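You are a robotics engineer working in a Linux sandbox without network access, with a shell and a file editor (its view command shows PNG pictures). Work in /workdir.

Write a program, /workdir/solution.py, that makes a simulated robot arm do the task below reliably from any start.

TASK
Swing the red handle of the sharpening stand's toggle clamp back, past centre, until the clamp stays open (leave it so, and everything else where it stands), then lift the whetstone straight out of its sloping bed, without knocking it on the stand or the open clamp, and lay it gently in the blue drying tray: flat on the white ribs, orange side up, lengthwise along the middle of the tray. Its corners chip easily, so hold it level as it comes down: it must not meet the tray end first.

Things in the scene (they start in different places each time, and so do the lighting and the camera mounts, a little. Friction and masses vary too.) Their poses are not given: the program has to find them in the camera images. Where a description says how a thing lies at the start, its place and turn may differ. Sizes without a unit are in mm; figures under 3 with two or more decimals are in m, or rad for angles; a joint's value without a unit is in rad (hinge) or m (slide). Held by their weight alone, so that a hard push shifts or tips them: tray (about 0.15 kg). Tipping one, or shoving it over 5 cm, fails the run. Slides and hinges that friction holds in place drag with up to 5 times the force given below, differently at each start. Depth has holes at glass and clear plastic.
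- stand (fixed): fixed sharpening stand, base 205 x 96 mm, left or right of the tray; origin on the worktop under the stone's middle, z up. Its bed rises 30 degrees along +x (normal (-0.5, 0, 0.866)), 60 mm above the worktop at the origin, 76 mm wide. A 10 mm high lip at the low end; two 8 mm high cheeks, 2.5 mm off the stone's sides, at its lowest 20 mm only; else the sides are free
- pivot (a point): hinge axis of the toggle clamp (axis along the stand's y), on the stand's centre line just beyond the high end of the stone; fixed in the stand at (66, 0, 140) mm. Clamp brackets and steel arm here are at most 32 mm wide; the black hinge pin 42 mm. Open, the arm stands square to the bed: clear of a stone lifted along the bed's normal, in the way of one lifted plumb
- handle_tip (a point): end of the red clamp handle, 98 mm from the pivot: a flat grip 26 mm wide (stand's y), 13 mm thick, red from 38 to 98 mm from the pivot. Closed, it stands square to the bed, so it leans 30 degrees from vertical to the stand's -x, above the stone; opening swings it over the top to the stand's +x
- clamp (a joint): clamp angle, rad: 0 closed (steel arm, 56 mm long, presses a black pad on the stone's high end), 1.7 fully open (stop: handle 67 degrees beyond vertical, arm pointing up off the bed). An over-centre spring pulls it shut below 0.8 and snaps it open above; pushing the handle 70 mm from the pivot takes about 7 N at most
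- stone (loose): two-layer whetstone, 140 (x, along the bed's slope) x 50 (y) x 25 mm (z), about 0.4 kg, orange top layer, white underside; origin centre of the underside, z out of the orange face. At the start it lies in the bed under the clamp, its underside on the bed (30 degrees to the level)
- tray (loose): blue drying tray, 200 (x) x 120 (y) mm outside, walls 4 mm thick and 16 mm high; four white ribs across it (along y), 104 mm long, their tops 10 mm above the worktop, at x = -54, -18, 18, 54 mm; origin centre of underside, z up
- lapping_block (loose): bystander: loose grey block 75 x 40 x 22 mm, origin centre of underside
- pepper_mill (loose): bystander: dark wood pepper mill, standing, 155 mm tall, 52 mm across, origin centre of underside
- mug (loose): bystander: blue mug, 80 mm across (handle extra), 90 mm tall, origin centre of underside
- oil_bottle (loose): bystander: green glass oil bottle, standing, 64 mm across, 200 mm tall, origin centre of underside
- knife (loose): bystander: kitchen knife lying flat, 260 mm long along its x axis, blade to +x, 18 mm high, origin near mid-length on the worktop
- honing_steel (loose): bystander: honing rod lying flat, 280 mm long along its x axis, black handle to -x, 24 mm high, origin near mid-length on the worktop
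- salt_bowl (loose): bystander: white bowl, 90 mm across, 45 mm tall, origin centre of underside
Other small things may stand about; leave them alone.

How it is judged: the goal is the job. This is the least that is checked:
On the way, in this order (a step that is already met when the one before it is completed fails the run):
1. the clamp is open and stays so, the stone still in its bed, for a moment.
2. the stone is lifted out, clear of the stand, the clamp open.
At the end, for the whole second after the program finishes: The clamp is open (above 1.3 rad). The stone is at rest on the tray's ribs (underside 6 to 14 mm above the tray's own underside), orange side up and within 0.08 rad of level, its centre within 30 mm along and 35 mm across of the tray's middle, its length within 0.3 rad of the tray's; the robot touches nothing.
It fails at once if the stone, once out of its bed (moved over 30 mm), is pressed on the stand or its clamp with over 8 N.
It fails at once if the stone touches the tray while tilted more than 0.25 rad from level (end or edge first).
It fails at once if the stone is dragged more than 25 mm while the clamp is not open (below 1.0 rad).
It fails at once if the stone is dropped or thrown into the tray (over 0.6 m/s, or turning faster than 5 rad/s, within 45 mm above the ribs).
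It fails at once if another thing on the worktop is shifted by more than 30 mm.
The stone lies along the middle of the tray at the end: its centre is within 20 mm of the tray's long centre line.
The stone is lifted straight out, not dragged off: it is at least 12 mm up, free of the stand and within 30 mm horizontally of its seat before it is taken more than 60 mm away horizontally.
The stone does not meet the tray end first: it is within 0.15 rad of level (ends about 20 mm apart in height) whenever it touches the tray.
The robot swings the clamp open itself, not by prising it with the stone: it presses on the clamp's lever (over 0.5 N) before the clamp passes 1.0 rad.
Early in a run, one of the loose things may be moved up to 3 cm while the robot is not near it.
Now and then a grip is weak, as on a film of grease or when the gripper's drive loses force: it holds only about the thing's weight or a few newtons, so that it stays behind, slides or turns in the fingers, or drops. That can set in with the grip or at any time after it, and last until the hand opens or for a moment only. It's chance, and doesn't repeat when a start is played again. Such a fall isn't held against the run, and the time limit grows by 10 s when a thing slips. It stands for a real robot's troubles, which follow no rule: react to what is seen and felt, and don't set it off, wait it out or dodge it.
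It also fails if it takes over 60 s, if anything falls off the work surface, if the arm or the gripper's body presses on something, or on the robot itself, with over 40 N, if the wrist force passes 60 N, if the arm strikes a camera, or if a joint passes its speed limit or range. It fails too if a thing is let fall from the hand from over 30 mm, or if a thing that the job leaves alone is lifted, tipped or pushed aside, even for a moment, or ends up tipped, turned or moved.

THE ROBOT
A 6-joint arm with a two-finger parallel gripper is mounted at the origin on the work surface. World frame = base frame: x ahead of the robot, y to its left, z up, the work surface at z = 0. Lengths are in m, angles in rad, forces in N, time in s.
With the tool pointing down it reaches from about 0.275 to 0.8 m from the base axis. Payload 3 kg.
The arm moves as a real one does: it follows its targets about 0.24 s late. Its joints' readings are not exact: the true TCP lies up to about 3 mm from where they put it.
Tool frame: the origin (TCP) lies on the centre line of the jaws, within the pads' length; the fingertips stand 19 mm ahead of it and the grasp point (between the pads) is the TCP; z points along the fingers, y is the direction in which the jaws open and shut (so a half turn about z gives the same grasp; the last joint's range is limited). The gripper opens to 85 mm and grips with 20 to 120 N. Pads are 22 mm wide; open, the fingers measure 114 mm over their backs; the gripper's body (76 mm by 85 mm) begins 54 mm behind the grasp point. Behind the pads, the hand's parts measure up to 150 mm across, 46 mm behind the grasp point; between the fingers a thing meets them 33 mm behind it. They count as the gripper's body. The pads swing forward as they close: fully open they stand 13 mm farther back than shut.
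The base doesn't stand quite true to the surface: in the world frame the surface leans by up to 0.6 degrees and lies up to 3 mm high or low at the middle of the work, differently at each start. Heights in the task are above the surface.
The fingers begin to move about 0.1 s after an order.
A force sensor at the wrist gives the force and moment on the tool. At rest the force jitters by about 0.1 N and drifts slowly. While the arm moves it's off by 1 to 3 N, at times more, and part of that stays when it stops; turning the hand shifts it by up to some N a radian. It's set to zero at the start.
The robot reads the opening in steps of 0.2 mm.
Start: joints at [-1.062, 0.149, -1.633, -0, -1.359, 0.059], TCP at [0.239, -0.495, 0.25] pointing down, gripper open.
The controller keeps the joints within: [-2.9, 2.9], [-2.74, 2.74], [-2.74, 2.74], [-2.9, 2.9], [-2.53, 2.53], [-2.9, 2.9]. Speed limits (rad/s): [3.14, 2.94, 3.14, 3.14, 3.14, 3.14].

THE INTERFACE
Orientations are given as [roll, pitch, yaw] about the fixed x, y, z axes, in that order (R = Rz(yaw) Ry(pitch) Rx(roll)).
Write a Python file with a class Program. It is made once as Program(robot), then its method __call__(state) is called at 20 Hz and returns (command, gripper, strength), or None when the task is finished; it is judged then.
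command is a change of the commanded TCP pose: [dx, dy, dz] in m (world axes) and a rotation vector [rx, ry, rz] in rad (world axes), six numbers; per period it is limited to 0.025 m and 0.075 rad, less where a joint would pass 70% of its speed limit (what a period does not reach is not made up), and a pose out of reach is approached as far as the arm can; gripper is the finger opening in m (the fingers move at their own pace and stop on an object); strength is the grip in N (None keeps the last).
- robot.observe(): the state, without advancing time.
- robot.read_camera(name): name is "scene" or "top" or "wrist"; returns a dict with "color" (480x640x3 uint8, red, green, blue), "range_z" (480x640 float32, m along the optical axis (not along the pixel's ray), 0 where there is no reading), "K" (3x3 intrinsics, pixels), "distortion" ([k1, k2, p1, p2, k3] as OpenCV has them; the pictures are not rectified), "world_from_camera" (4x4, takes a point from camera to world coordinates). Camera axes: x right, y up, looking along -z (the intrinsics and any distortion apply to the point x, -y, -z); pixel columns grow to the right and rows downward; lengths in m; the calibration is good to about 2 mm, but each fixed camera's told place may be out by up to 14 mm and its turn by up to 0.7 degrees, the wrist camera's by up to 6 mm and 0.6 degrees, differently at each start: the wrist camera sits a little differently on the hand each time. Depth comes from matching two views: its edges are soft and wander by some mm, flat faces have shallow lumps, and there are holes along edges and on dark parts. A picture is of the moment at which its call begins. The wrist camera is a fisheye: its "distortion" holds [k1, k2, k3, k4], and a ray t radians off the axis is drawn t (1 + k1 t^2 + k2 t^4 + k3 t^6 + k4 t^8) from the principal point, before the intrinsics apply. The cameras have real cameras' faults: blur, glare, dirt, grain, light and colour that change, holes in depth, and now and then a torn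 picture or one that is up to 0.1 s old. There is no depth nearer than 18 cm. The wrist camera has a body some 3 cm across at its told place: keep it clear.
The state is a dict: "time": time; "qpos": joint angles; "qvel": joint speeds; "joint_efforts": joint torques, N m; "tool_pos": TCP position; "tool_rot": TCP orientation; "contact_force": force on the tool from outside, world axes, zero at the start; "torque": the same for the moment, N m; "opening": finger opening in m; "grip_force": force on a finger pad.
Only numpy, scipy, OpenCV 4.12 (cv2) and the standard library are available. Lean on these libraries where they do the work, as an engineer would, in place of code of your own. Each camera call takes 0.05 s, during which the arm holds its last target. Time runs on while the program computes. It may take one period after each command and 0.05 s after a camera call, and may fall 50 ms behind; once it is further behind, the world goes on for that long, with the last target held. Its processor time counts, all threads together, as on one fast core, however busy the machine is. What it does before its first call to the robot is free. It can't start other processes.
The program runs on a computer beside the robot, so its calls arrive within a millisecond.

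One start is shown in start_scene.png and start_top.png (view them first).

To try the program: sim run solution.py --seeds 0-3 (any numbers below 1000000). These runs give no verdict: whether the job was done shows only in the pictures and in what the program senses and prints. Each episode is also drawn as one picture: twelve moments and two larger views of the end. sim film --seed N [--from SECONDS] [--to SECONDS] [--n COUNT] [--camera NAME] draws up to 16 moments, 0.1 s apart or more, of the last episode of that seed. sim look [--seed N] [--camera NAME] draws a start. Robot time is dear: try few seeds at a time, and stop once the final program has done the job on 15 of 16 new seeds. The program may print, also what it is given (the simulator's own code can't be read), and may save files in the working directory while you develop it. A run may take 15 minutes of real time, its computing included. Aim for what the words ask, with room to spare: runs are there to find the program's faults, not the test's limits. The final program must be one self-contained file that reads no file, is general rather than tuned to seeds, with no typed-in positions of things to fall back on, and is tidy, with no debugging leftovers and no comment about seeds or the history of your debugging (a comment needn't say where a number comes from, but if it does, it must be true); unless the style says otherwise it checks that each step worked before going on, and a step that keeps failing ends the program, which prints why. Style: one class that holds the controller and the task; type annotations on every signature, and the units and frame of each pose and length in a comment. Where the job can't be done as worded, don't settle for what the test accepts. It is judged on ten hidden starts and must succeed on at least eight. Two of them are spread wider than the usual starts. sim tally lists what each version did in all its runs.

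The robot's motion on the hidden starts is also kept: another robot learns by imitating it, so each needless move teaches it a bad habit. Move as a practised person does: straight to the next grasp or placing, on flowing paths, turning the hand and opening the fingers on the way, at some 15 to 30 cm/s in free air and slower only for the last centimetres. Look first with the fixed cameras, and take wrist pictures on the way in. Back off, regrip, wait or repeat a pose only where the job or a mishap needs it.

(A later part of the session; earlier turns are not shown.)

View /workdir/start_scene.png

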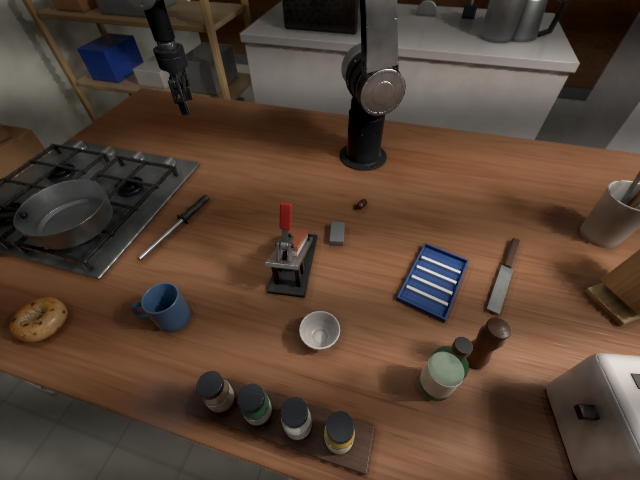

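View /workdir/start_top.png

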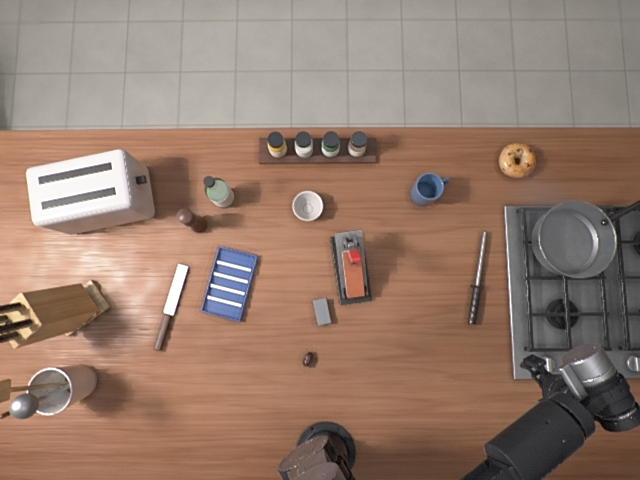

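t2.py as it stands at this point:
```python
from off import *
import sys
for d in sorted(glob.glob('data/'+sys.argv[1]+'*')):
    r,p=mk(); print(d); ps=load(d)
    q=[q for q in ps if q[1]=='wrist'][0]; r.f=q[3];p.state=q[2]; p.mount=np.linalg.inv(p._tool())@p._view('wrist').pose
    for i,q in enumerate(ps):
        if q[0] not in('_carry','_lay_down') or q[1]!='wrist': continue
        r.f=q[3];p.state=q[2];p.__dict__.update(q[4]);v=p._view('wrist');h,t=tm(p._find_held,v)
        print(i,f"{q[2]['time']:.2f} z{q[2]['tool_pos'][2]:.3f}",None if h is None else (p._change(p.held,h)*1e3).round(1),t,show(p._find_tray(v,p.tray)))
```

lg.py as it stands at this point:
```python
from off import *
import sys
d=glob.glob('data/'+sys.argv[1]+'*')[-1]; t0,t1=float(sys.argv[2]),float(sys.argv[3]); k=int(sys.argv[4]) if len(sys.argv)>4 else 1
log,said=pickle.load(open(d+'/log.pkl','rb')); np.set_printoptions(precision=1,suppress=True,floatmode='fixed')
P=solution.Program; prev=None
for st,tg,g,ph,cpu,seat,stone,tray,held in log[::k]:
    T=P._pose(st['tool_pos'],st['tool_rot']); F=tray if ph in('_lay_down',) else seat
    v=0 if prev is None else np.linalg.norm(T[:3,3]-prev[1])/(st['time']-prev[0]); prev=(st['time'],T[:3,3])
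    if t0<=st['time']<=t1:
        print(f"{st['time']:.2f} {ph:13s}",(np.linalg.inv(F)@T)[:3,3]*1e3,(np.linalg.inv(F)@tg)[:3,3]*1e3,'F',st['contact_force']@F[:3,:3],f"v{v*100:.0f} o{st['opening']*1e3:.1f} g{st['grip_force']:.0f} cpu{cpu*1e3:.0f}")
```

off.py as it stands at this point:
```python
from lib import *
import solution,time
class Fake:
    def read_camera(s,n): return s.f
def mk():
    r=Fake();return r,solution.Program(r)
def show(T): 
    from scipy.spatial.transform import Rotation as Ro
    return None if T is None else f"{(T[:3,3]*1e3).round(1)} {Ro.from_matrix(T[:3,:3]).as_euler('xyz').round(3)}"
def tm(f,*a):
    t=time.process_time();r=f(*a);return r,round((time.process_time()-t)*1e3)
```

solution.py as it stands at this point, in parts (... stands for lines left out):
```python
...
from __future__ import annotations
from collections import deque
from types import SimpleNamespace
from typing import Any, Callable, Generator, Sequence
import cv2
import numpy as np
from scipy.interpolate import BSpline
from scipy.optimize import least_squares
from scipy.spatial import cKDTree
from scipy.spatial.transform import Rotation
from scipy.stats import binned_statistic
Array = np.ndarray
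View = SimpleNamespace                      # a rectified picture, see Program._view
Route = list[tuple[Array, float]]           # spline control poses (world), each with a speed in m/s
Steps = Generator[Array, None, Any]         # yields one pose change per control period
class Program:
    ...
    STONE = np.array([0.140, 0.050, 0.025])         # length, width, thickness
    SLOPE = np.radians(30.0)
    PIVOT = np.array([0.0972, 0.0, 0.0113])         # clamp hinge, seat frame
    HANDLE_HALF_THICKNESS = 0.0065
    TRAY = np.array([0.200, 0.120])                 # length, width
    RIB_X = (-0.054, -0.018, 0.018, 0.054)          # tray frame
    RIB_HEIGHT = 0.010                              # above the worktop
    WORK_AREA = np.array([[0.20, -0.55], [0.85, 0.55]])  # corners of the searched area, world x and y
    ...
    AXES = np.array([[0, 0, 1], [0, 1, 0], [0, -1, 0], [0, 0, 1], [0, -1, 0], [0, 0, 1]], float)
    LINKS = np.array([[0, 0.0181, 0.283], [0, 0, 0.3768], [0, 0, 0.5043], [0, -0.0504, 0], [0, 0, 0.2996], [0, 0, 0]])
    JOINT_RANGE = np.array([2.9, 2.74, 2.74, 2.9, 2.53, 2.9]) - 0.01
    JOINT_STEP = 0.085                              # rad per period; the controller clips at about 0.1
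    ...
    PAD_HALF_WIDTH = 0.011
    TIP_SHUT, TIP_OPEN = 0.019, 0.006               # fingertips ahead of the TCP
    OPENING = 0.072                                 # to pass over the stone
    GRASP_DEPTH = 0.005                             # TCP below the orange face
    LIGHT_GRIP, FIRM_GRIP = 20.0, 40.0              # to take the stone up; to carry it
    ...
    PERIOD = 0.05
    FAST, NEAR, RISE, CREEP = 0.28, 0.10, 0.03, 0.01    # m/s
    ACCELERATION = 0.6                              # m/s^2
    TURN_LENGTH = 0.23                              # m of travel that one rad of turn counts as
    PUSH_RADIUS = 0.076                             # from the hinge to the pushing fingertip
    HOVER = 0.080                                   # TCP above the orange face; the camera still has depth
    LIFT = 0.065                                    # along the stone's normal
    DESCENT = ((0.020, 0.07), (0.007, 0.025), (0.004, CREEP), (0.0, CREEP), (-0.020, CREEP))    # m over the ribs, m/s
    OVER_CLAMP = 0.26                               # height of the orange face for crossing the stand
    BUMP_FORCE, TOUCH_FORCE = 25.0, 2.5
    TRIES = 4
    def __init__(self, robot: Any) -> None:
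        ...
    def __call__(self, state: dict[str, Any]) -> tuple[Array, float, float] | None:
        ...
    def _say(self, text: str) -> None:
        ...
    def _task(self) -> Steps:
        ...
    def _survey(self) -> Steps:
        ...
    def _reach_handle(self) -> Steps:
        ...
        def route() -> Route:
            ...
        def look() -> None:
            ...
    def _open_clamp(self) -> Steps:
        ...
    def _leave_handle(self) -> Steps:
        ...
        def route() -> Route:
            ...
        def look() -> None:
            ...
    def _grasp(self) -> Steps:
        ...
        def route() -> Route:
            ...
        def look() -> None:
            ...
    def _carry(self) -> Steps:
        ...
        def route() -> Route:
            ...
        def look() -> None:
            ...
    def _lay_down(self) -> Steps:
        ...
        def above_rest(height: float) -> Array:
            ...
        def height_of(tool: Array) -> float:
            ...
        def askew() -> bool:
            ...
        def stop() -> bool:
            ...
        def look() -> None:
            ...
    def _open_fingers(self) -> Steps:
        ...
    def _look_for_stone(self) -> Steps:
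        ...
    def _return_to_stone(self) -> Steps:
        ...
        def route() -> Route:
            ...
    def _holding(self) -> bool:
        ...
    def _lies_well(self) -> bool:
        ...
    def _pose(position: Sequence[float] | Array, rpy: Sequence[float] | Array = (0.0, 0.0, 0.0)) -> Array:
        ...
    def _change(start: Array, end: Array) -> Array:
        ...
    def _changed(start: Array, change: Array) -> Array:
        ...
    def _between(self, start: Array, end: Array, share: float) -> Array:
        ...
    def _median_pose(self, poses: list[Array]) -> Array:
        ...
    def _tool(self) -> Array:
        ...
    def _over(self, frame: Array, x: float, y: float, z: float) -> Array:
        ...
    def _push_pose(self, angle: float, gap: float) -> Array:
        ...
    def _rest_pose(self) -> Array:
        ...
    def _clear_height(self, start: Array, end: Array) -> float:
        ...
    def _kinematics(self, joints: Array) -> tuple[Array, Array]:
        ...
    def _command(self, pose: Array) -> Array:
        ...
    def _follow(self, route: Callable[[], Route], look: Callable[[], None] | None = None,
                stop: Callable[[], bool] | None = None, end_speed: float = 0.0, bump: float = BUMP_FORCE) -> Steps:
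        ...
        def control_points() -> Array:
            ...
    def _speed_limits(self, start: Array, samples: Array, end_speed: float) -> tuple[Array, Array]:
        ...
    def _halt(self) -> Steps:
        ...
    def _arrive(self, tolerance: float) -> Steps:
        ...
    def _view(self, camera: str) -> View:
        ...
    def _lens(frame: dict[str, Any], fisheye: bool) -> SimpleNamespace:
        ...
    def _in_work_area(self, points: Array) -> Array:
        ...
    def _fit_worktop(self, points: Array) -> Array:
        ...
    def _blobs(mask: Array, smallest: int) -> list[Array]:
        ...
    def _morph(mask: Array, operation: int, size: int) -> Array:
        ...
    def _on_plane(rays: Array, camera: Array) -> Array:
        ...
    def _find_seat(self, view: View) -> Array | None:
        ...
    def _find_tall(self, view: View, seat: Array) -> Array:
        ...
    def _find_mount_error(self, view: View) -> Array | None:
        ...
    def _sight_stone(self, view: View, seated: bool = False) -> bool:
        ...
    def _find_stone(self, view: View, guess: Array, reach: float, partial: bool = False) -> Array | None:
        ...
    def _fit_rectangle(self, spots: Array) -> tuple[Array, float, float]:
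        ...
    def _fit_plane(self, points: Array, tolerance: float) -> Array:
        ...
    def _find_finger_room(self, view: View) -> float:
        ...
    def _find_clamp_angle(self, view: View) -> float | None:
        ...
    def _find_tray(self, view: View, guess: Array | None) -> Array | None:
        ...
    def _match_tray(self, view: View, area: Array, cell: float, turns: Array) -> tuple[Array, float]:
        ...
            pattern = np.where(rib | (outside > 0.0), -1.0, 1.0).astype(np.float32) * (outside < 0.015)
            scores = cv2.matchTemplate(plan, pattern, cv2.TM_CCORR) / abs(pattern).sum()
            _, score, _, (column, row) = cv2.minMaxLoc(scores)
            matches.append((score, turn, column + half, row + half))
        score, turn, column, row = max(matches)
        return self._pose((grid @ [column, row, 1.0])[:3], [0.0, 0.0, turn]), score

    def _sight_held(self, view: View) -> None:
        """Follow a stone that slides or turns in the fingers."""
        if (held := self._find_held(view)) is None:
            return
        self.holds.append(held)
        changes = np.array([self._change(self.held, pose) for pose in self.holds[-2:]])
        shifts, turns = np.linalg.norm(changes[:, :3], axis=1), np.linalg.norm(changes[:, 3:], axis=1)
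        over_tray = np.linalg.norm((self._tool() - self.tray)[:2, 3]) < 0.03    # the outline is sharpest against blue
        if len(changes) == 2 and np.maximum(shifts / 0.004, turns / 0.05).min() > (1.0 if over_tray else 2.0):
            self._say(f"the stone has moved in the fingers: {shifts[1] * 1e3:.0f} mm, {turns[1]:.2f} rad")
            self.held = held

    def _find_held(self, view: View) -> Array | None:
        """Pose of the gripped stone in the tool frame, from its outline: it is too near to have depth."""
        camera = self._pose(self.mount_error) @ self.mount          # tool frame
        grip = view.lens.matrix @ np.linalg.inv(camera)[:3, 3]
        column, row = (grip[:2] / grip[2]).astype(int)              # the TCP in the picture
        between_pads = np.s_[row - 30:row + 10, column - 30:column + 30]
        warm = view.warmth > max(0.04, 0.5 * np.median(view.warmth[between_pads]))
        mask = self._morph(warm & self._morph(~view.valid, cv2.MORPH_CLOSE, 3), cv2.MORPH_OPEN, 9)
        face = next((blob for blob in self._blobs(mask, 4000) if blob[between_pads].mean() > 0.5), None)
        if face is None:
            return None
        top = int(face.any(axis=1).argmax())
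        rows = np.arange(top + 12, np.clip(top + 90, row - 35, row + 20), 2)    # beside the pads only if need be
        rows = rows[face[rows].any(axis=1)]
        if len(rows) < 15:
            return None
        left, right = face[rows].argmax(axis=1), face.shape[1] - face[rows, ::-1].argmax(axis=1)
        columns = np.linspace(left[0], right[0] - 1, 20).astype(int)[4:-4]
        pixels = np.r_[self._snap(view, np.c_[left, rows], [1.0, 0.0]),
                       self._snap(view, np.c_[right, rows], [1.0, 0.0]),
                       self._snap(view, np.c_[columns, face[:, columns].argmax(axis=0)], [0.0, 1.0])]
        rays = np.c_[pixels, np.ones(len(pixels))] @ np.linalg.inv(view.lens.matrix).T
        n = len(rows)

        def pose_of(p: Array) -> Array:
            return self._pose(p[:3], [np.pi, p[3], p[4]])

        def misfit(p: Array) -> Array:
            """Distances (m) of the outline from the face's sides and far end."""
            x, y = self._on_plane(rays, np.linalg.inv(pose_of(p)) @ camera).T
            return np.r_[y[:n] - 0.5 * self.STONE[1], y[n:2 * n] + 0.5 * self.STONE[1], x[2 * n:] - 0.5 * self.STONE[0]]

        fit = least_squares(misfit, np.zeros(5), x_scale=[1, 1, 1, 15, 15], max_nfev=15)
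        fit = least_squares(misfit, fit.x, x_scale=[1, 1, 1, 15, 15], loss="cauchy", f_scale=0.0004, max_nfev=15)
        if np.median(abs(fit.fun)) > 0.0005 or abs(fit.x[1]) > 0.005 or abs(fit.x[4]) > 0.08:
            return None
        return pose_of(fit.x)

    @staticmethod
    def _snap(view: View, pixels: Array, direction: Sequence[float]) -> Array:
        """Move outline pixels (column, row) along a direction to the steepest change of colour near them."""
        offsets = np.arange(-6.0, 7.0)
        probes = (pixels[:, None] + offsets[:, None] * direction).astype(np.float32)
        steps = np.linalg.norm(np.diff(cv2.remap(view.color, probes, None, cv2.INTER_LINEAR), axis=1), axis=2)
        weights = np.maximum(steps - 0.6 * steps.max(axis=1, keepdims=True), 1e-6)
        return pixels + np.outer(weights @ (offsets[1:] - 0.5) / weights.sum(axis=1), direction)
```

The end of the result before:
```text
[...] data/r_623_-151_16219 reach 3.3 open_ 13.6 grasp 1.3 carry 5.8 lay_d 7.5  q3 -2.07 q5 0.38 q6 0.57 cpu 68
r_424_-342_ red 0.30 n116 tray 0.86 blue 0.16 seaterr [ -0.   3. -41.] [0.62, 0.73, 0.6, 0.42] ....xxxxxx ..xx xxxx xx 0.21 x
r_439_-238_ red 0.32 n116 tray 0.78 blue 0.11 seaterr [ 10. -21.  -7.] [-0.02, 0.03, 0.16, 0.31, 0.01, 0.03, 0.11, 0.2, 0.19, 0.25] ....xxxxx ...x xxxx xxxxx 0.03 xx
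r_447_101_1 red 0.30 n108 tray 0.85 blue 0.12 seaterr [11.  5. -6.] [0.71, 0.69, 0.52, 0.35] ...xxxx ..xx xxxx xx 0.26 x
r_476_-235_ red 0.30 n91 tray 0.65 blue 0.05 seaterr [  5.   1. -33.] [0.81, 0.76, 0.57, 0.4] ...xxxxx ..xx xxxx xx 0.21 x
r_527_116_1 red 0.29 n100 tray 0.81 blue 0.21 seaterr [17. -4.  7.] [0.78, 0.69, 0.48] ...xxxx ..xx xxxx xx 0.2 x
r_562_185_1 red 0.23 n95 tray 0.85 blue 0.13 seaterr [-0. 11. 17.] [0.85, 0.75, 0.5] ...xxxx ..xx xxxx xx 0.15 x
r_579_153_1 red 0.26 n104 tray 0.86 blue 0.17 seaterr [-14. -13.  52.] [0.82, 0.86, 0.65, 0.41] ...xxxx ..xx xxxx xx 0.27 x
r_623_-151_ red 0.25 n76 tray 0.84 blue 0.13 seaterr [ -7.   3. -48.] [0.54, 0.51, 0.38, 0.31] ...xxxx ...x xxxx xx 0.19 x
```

```bash
cd /workdir; OMP_NUM_THREADS=1 python3 t2.py r_439;OMP_NUM_THREADS=1 python3 t2.py r_476; python3 lg.py r_439 10.3 11.2;python3 lg.py r_424 11 11.7; python3 -c "
from off import *
ps=load(glob.glob('data/r_439*')[0])
sheet([lab(ps[i][3]['color'][...,::-1],f'{i} {ps[i][0]} {ps[i][2][\"time\"]:.1f}') for i in (8,13,15,17,18,19,20,21,22,24,26,len(ps)-1)],4,s=.75)"
```

View /workdir/pics/m.png

```text
data/r_439_-238_16231
17 8.60 z0.128 [ -57.9    2.2   -7.7   -1.4 -107.3  -25.2] 18 None
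18 8.85 z0.123 None 19 None
19 9.10 z0.116 None 19 None
20 9.35 z0.102 [ -36.8    3.    -7.9   -3.  -117.7  -50.1] 20 [426.5 127.5  12.6] [ 0.     0.    -0.351]
21 9.50 z0.091 None 23 [426.  126.   12.4] [ 0.     0.    -0.351]
22 9.75 z0.076 None 22 [424.5 123.   12.4] [ 0.     0.    -0.331]
23 10.00 z0.068 None 19 [426.  123.   12.5] [ 0.     0.    -0.331]
24 10.25 z0.056 [  3.1  -1.2  10.5   7.9 187.2  19.8] 18 None
25 10.50 z0.047 [ 0.3 -2.3  4.9  1.4 47.5 43.9] 19 None
33 14.20 z0.038 None 23 None
34 14.45 z0.047 None 24 None
35 14.70 z0.059 None 24 None
36 14.95 z0.079 None 23 None
37 15.20 z0.099 None 21 None
38 15.45 z0.108 None 24 [425.5 124.   12.5] [ 0.     0.    -0.331]
39 15.65 z0.098 None 22 [425.  123.5  12.5] [ 0.     0.    -0.331]
40 15.90 z0.077 None 24 [423.5 123.5  12.5] [ 0.     0.    -0.311]
41 16.15 z0.059 None 23 None
42 16.40 z0.048 [ -26.3   -1.3  -24.4   11.3 -503.6   50.4] 22 None
43 16.65 z0.042 None 23 None
44 16.90 z0.039 None 20 None
45 17.15 z0.037 None 23 None
data/r_476_-235_16169
16 8.47 z0.134 [ -2.2   0.1  -2.4  -0.3 -42.4 -15.2] 15 [481.5 111.5  14.1] [0.    0.    0.289]
17 8.72 z0.129 [  -1.6    0.9   -5.8   -1.7 -107.4  -30.5] 19 [481.  116.   12.6] [0.    0.    0.269]
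18 8.97 z0.120 [ -1.7   0.6  -1.8  -0.2 -22.6 -20.4] 12 [482.3 115.7  12. ] [0.    0.    0.279]
19 9.22 z0.104 [   1.1    3.   -12.7   -6.4 -203.7  -60.6] 17 [482.5 116.7  11.4] [0.    0.    0.279]
20 9.32 z0.096 [-1.3 -0.3  2.9  0.1 62.  -1.3] 11 [483.3 115.5  11.2] [0.    0.    0.279]
21 9.57 z0.078 [ -0.2   0.2  -0.8  -0.1 -19.3  -2.4] 11 [483.3 114.   10.9] [0.    0.    0.279]
22 9.82 z0.061 [ -0.2   0.2  -0.8  -0.1 -19.9  -2.8] 12 None
23 10.07 z0.050 [ -0.    0.2  -0.8  -0.1 -22.5  -3. ] 12 None
24 10.32 z0.045 [  0.1   0.2  -1.   -0.1 -27.4  -2.2] 12 None
25 10.57 z0.042 [  0.1   0.2  -1.1  -0.1 -28.5  -2. ] 12 None
26 10.82 z0.040 [  0.1   0.1  -1.1  -0.1 -29.4  -0.7] 12 None
27 11.07 z0.038 [  0.1   0.1  -1.1  -0.1 -30.   -0. ] 12 None
28 11.32 z0.036 [  0.1   0.   -1.1  -0.1 -30.9   0.4] 12 None
10.35 _lay_down     [37.5  3.0 39.5] [39.7  1.1 29.1] F [-0.3 -0.3 -3.6] v5 o49.0 g51 cpu0
10.40 _lay_down     [38.4  2.3 37.4] [39.7  1.1 27.7] F [-0.0 -0.4 -4.1] v5 o49.0 g51 cpu2
10.45 _lay_down     [38.9  1.7 35.6] [39.7  1.1 26.6] F [ 0.0 -0.5 -4.1] v4 o49.0 g51 cpu0
10.50 _lay_down     [39.2  1.4 34.0] [39.7  1.1 25.7] F [ 0.4 -0.4 -3.2] v3 o49.0 g51 cpu37
10.60 _lay_down     [39.7  1.2 30.9] [39.7  1.1 25.0] F [ 0.2 -0.2 -3.5] v3 o49.0 g51 cpu2
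10.65 _lay_down     [39.8  1.1 29.7] [39.8  1.1 29.7] F [ 0.2 -0.4  1.0] v2 o49.0 g52 cpu0
10.70 _lay_down     [40.1  1.1 29.0] [39.8  1.1 29.7] F [ 0.0 -1.2  4.9] v2 o49.0 g52 cpu0
10.75 _lay_down     [40.3  1.1 28.4] [39.8  1.1 29.7] F [ 0.0 -1.6  7.3] v1 o49.0 g52 cpu0
10.80 _lay_down     [40.3  1.1 28.4] [39.8  1.1 29.7] F [-0.5 -1.4  7.1] v0 o49.0 g52 cpu0
10.85 _look_for_stone [  1.6 352.4 -52.0] [  2.5 352.6 -49.1] F [ 0.8 -0.0  0.5] v0 o54.8 g0 cpu0
10.90 _look_for_stone [  1.6 352.4 -52.0] [  3.8 352.8 -46.4] F [ 0.3 -0.0  0.1] v0 o62.1 g0 cpu0
10.95 _look_for_stone [  1.6 352.4 -52.0] [  5.6 353.0 -42.3] F [ 0.2  0.0 -0.0] v0 o69.1 g0 cpu0
11.00 _look_for_stone [  1.6 352.4 -52.0] [  8.1 353.2 -36.8] F [ 0.1 -0.1  0.0] v0 o72.0 g0 cpu0
11.05 _look_for_stone [  1.7 352.4 -51.9] [ 11.2 353.6 -30.0] F [-0.1  0.2 -0.3] v0 o72.0 g0 cpu1
11.10 _look_for_stone [  1.9 352.1 -50.6] [ 14.8 354.0 -21.8] F [-0.2  0.0 -0.1] v3 o72.0 g0 cpu0
11.15 _look_for_stone [  2.5 351.6 -47.8] [ 19.2 354.5 -12.2] F [-0.1 -0.0 -0.4] v6 o72.0 g0 cpu0
11.20 _look_for_stone [  4.0 351.1 -43.8] [ 23.5 355.0  -2.8] F [-0.4  0.3 -0.4] v9 o72.0 g0 cpu0
11.01 _lay_down     [ 1.5 -0.1 23.8] [ 1.4  0.1 21.0] F [-1.2 -0.8 -3.6] v1 o49.0 g51 cpu0
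11.06 _lay_down     [ 1.5 -0.2 23.4] [ 1.4  0.1 20.5] F [-1.5 -0.9 -3.5] v1 o49.0 g51 cpu2
11.11 _lay_down     [ 1.5 -0.1 23.0] [ 1.4  0.1 20.0] F [-1.7 -0.9 -3.5] v1 o49.0 g51 cpu0
11.16 _lay_down     [ 1.5 -0.2 22.6] [ 1.4  0.1 19.5] F [-1.3 -0.8 -3.2] v1 o49.0 g51 cpu31
11.26 _lay_down     [ 1.5 -0.1 21.8] [ 1.4  0.1 19.0] F [-1.3 -0.8 -3.2] v1 o49.0 g51 cpu0
11.31 _lay_down     [ 1.5 -0.1 21.3] [ 1.4  0.1 18.5] F [-1.5 -0.9 -3.2] v1 o49.0 g51 cpu0
11.36 _lay_down     [ 1.5 -0.2 21.0] [ 1.5 -0.2 21.0] F [-4.2  0.1  6.3] v1 o49.0 g52 cpu0
11.41 _lay_down     [ 1.5 -0.2 21.0] [ 1.5 -0.2 21.0] F [-5.0  0.9 20.6] v0 o49.0 g54 cpu0
11.46 _lay_down     [ 1.5 -0.2 21.0] [ 1.5 -0.2 21.0] F [-5.1  1.0 21.6] v0 o49.0 g54 cpu0
11.51 _lay_down     [ 1.5 -0.2 21.0] [ 1.5 -0.2 21.0] F [-5.0  1.1 21.5] v0 o49.0 g54 cpu0
11.56 _look_for_stone [-17.2 414.9 -50.1] [-16.5 414.8 -48.5] F [ 0.3 -1.0  1.1] v0 o54.8 g0 cpu0
11.61 _look_for_stone [-17.2 414.8 -50.1] [-15.0 414.8 -45.9] F [-0.7 -1.3  0.5] v0 o62.0 g0 cpu0
11.66 _look_for_stone [-17.2 414.9 -50.1] [-12.8 414.7 -42.0] F [-0.8 -1.3  0.5] v0 o69.1 g0 cpu0
```

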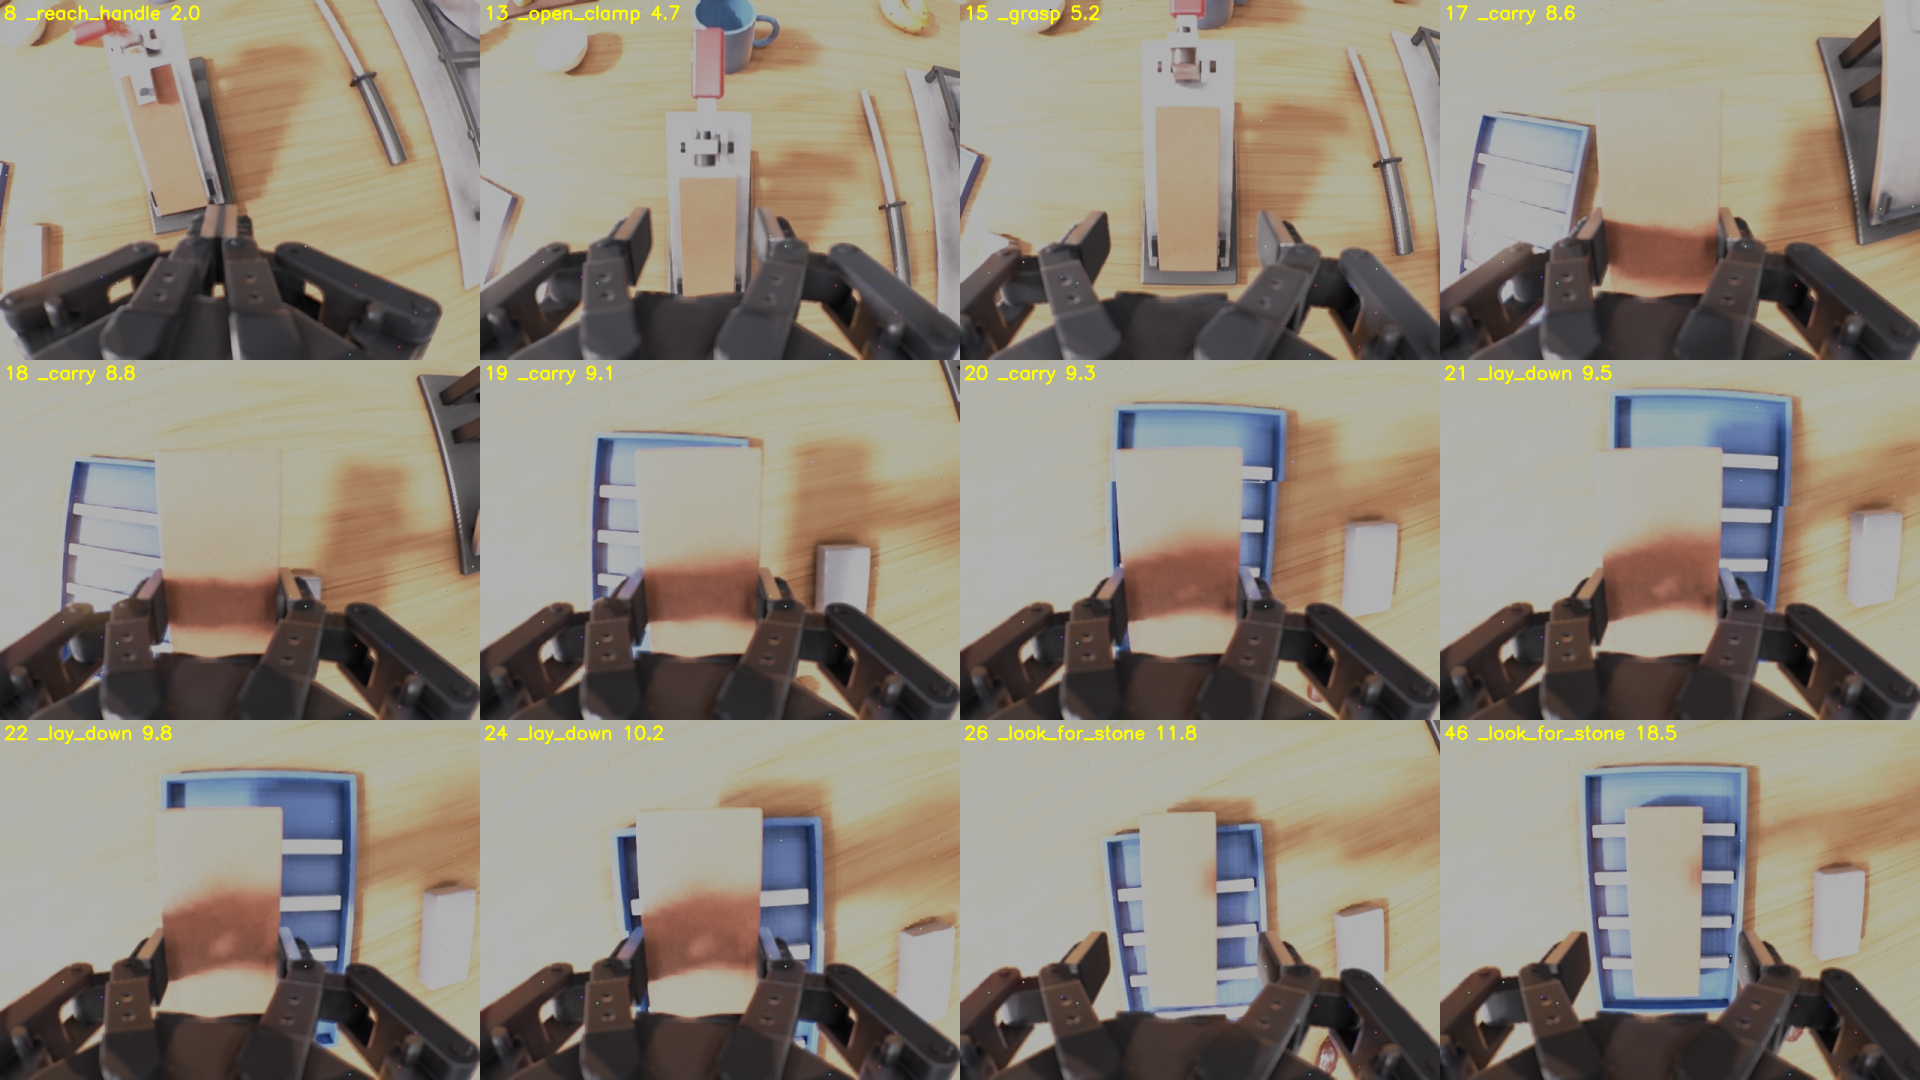

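```bash
cd /workdir; python3 - <<'E'
s=open('solution.py').read()
s=s[:s.index("    def _sight_held")]+'''    def _sight_held(self, view: View) -> None:
        """Follow a stone that slides or turns in the fingers, once two pictures agree that it has."""
        def difference(a: Array, b: Array) -> float:
            """In units of what can be told apart: 4 mm or 0.05 rad."""
            change = self._change(a, b)
            return max(np.linalg.norm(change[:3]) / 0.004, np.linalg.norm(change[3:]) / 0.05)

        if (held := self._find_held(view)) is None:
            return
        self.holds.append(held)
        if len(self.holds) < 2:
            return
        moved = min(difference(self.held, pose) for pose in self.holds[-2:])
        over_tray = np.linalg.norm((self._tool() - self.tray)[:2, 3]) < 0.05    # the outline is sharpest against blue
        if moved > max(1.0 if over_tray else 2.0, 0.7 * difference(*self.holds[-2:])):
            change = self._change(self.held, held)
            self._say(f"the stone has moved in the fingers: {np.linalg.norm(change[:3]) * 1e3:.0f} mm, "
                      f"{np.linalg.norm(change[3:]):.2f} rad")
            self.held = held

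    def _find_held(self, view: View) -> Array | None:
        """Pose of the gripped stone in the tool frame, from the outline of the end that reaches past the pads.

        The stone is too near to have depth, while what lies behind it either has depth or is the blue tray.
        """
        camera = self._pose(self.mount_error) @ self.mount          # tool frame
        pad_front = view.lens.matrix @ (np.linalg.inv(camera) @ [self.PAD_HALF_WIDTH, 0.0, self.TIP_SHUT, 1.0])[:3]
        column, row = (pad_front[:2] / pad_front[2]).astype(int)
        mask = self._morph((~view.valid & view.lens.inside & (view.warmth > -0.03))[:row - 4], cv2.MORPH_OPEN, 5)
        face = next((blob for blob in self._blobs(mask, 3000) if blob[-5:, column - 30:column + 30].mean() > 0.7), None)
        if face is None:
            return None
        columns = column + np.arange(-40, 41, 4)
        end = face[:, columns].argmax(axis=0)
        rows = np.arange(int(np.median(end)) + 8, len(face), 2)
        if len(rows) < 12 or end.min() < 10:
            return None
        left, right = face[rows].argmax(axis=1), face.shape[1] - face[rows, ::-1].argmax(axis=1)
        pixels = np.r_[self._snap(view, np.c_[left - 0.5, rows], [1.0, 0.0]),
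                       self._snap(view, np.c_[right - 0.5, rows], [1.0, 0.0]),
                       self._snap(view, np.c_[columns, end - 0.5], [0.0, 1.0])]
        rays = np.c_[pixels, np.ones(len(pixels))] @ np.linalg.inv(view.lens.matrix).T
        edge = np.repeat([0, 1, 2], [len(rows), len(rows), len(columns)])       # left, right, far end
        half_length, half_width, _ = 0.5 * self.STONE

        def pose_of(p: Array) -> Array:
            """Stone pose in the tool frame from its place (m), pitch and yaw (rad)."""
            return self._pose(p[:3], [np.pi, p[3], p[4]])

        def misfit(p: Array) -> Array:
            """Distances (m) of the outline from the face's edges, then how far the stone is off the jaws' plane."""
            x, y = self._on_plane(rays, np.linalg.inv(pose_of(p)) @ camera).T
            return np.r_[np.choose(edge, [y - half_width, y + half_width, x - half_length]), 0.2 * p[1], 0.01 * p[4]]

        p = np.zeros(5)
        for loss, scale in (("soft_l1", 0.0005), ("cauchy", 0.0004)):
            p = least_squares(misfit, p, x_scale=[1, 1, 1, 15, 15], loss=loss, f_scale=scale, max_nfev=20).x
        fitting = abs(misfit(p)[:-2]) < 0.0007
        if min(fitting[edge == i].mean() for i in range(3)) < 0.6 or abs(p[1]) > 0.003 or abs(p[4]) > 0.04:
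            return None
        return pose_of(p)

    @staticmethod
    def _snap(view: View, pixels: Array, direction: Sequence[float]) -> Array:
        """Move outline pixels (column, row) along a direction onto a sharp change of colour, where one is near."""
        offsets = np.arange(-5.0, 6.0)
        probes = (pixels[:, None] + offsets[:, None] * direction).astype(np.float32)
        steps = np.linalg.norm(np.diff(cv2.remap(view.color, probes, None, cv2.INTER_LINEAR), axis=1), axis=2)
        steepest = steps.max(axis=1, keepdims=True)
        weights = np.maximum(steps - 0.6 * steepest, 1e-6)
        shifts = weights @ (offsets[1:] - 0.5) / weights.sum(axis=1)
        return pixels + np.outer(shifts * (steepest[:, 0] > 12.0), direction)
'''
open('solution.py','w').write(s)
E
cat > t3.py <<'E'
from off import *
import sys,pickle,os
D=[]
for d in sorted(glob.glob('data/r_*')):
    r,p=mk(); ps=load(d)
    q=[q for q in ps if q[1]=='wrist'][0]; r.f=q[3];p.state=q[2]; p.mount=np.linalg.inv(p._tool())@p._view('wrist').pose
    o='';h0=None;T=[]
    for i,q in enumerate(ps):
        if q[0]=='_grasp':h0=None
        if q[0] not in('_carry','_lay_down') or q[1]!='wrist': continue
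        r.f=q[3];p.state=q[2];p.__dict__.update(q[4]);v=p._view('wrist');h,t=tm(p._find_held,v);T.append(t)
        if h0 is None:h0=p.held
        o+=f" {q[2]['tool_pos'][2]*100:.0f}:"+('-' if h is None else '%.0f/%.0f/%.0f'%tuple((p._change(h0,h)*1e3)[[0,2,4]]))
    print(d[7:15],max(T),o)
E
OMP_NUM_THREADS=1 python3 t3.py; sed -i 's/steepest\[:, 0\] > 12.0/steepest[:, 0] > 999/' solution.py; echo; OMP_NUM_THREADS=1 python3 t3.py;  sed -i 's/steepest\[:, 0\] > 999/steepest[:, 0] > 12.0/' solution.py
```

```text
424_-342 34  13:-0/-0/3 13:-0/1/26 12:-0/-0/3 10:-0/0/5 9:-0/0/2 8:-0/-0/-6 6:-0/0/9 5:-0/0/3 4:-0/1/7 4:-0/1/9 4:-0/1/9 4:-0/1/6
439_-238 38  13:-0/-2/-1 12:-0/1/47 12:0/1/46 10:-0/-0/37 9:-0/-0/28 8:0/0/32 7:0/-4/-26 6:-0/-1/15 5:- 4:- 5:- 6:- 8:-1/-0/32 10:-1/-1/20 11:-1/1/37 10:-1/-0/29 8:-1/1/45 6:- 5:- 4:- 4:- 4:-
447_101_ 35  13:-0/-2/5 12:-0/-2/-8 12:0/-0/32 10:1/-0/24 10:1/-2/-1 8:1/-2/-4 6:0/-1/16 5:0/-2/2 5:- 4:- 4:- 4:-
476_-235 34  13:-0/-1/7 13:-1/-1/-5 12:-2/0/14 10:0/1/29 10:-1/2/41 8:-2/3/48 6:-1/3/59 5:-1/0/15 4:-1/0/11 4:-1/-0/-2 4:-1/0/3 4:-1/0/9 4:-1/0/10
527_116_ 36  12:1/-1/13 11:1/0/13 11:1/1/34 9:-0/0/13 8:-0/-0/1 6:-0/0/13 5:-0/0/7 4:- 4:- 4:- 3:-
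562_185_ 38  13:2/-2/-18 12:2/-0/17 11:2/1/32 10:1/0/24 8:1/-1/9 6:1/1/44 5:1/0/27 5:1/-1/9 4:- 4:- 4:1/-2/-53
579_153_ 38  13:1/-1/3 13:1/-0/19 12:1/-0/5 11:1/0/16 10:1/-0/13 8:1/-1/-2 6:1/-0/7 5:1/-1/-0 5:1/-1/-3 4:1/-1/-3 4:- 4:1/-5/-84
623_-151 34  14:0/0/50 13:-0/-1/29 12:-0/-1/28 11:-0/1/60 10:-0/0/42 8:-0/1/46 6:-0/0/39 5:-0/-1/22 5:- 4:- 4:-0/-1/14 4:-0/-1/21

424_-342 50  13:-0/-0/-8 13:-0/1/17 12:-0/-0/-2 10:-0/-0/-14 9:-0/-0/-9 8:-0/-0/1 6:-0/-1/4 5:-0/-2/-21 4:-0/-2/-21 4:-0/-2/-7 4:-0/-2/-4 4:-0/-4/-44
439_-238 45  13:-0/0/37 12:-0/1/45 12:-0/1/50 10:-0/0/39 9:-0/0/30 8:-0/0/37 7:0/0/36 6:0/-0/49 5:- 4:- 5:- 6:- 8:-1/2/48 10:-1/1/33 11:-1/0/11 10:-1/1/18 8:-1/1/46 6:- 5:- 4:- 4:- 4:-
447_101_ 46  13:0/-1/25 12:0/-3/-16 12:0/-0/32 10:0/0/38 10:0/-2/1 8:0/-2/-4 6:1/-2/38 5:1/-6/-20 5:1/-11/-132 4:- 4:1/-6/-37 4:1/-9/-94
476_-235 21  13:-0/-1/-3 13:-1/-2/-38 12:-1/-0/3 10:-1/-0/-7 10:-1/2/33 8:-1/2/33 6:-1/3/82 5:-1/0/46 4:-1/0/41 4:-1/0/43 4:-1/-3/-17 4:- 4:-1/-0/23
527_116_ 25  12:1/-1/5 11:1/-1/-21 11:1/-0/9 9:1/-1/-5 8:0/-0/16 6:1/-0/45 5:1/-2/10 4:- 4:- 4:1/-2/10 3:-
562_185_ 24  13:2/-2/-25 12:2/-2/-15 11:2/-0/8 10:2/-1/-9 8:2/0/33 6:2/-0/39 5:2/-1/22 5:2/-2/3 4:2/-2/0 4:2/-2/-1 4:2/-3/-23
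579_153_ 27  13:1/-1/-3 13:1/-1/-1 12:1/-0/1 11:1/1/23 10:1/-0/10 8:1/-0/14 6:2/-1/40 5:2/-3/-2 5:- 4:1/-2/12 4:2/-3/2 4:2/-2/7
623_-151 27  14:0/-1/23 13:0/1/53 12:0/-3/-28 11:-0/-0/28 10:-0/-0/19 8:-0/0/46 6:0/-1/38 5:0/-2/28 5:- 4:0/-2/25 4:0/-2/23 4:0/-2/29
```

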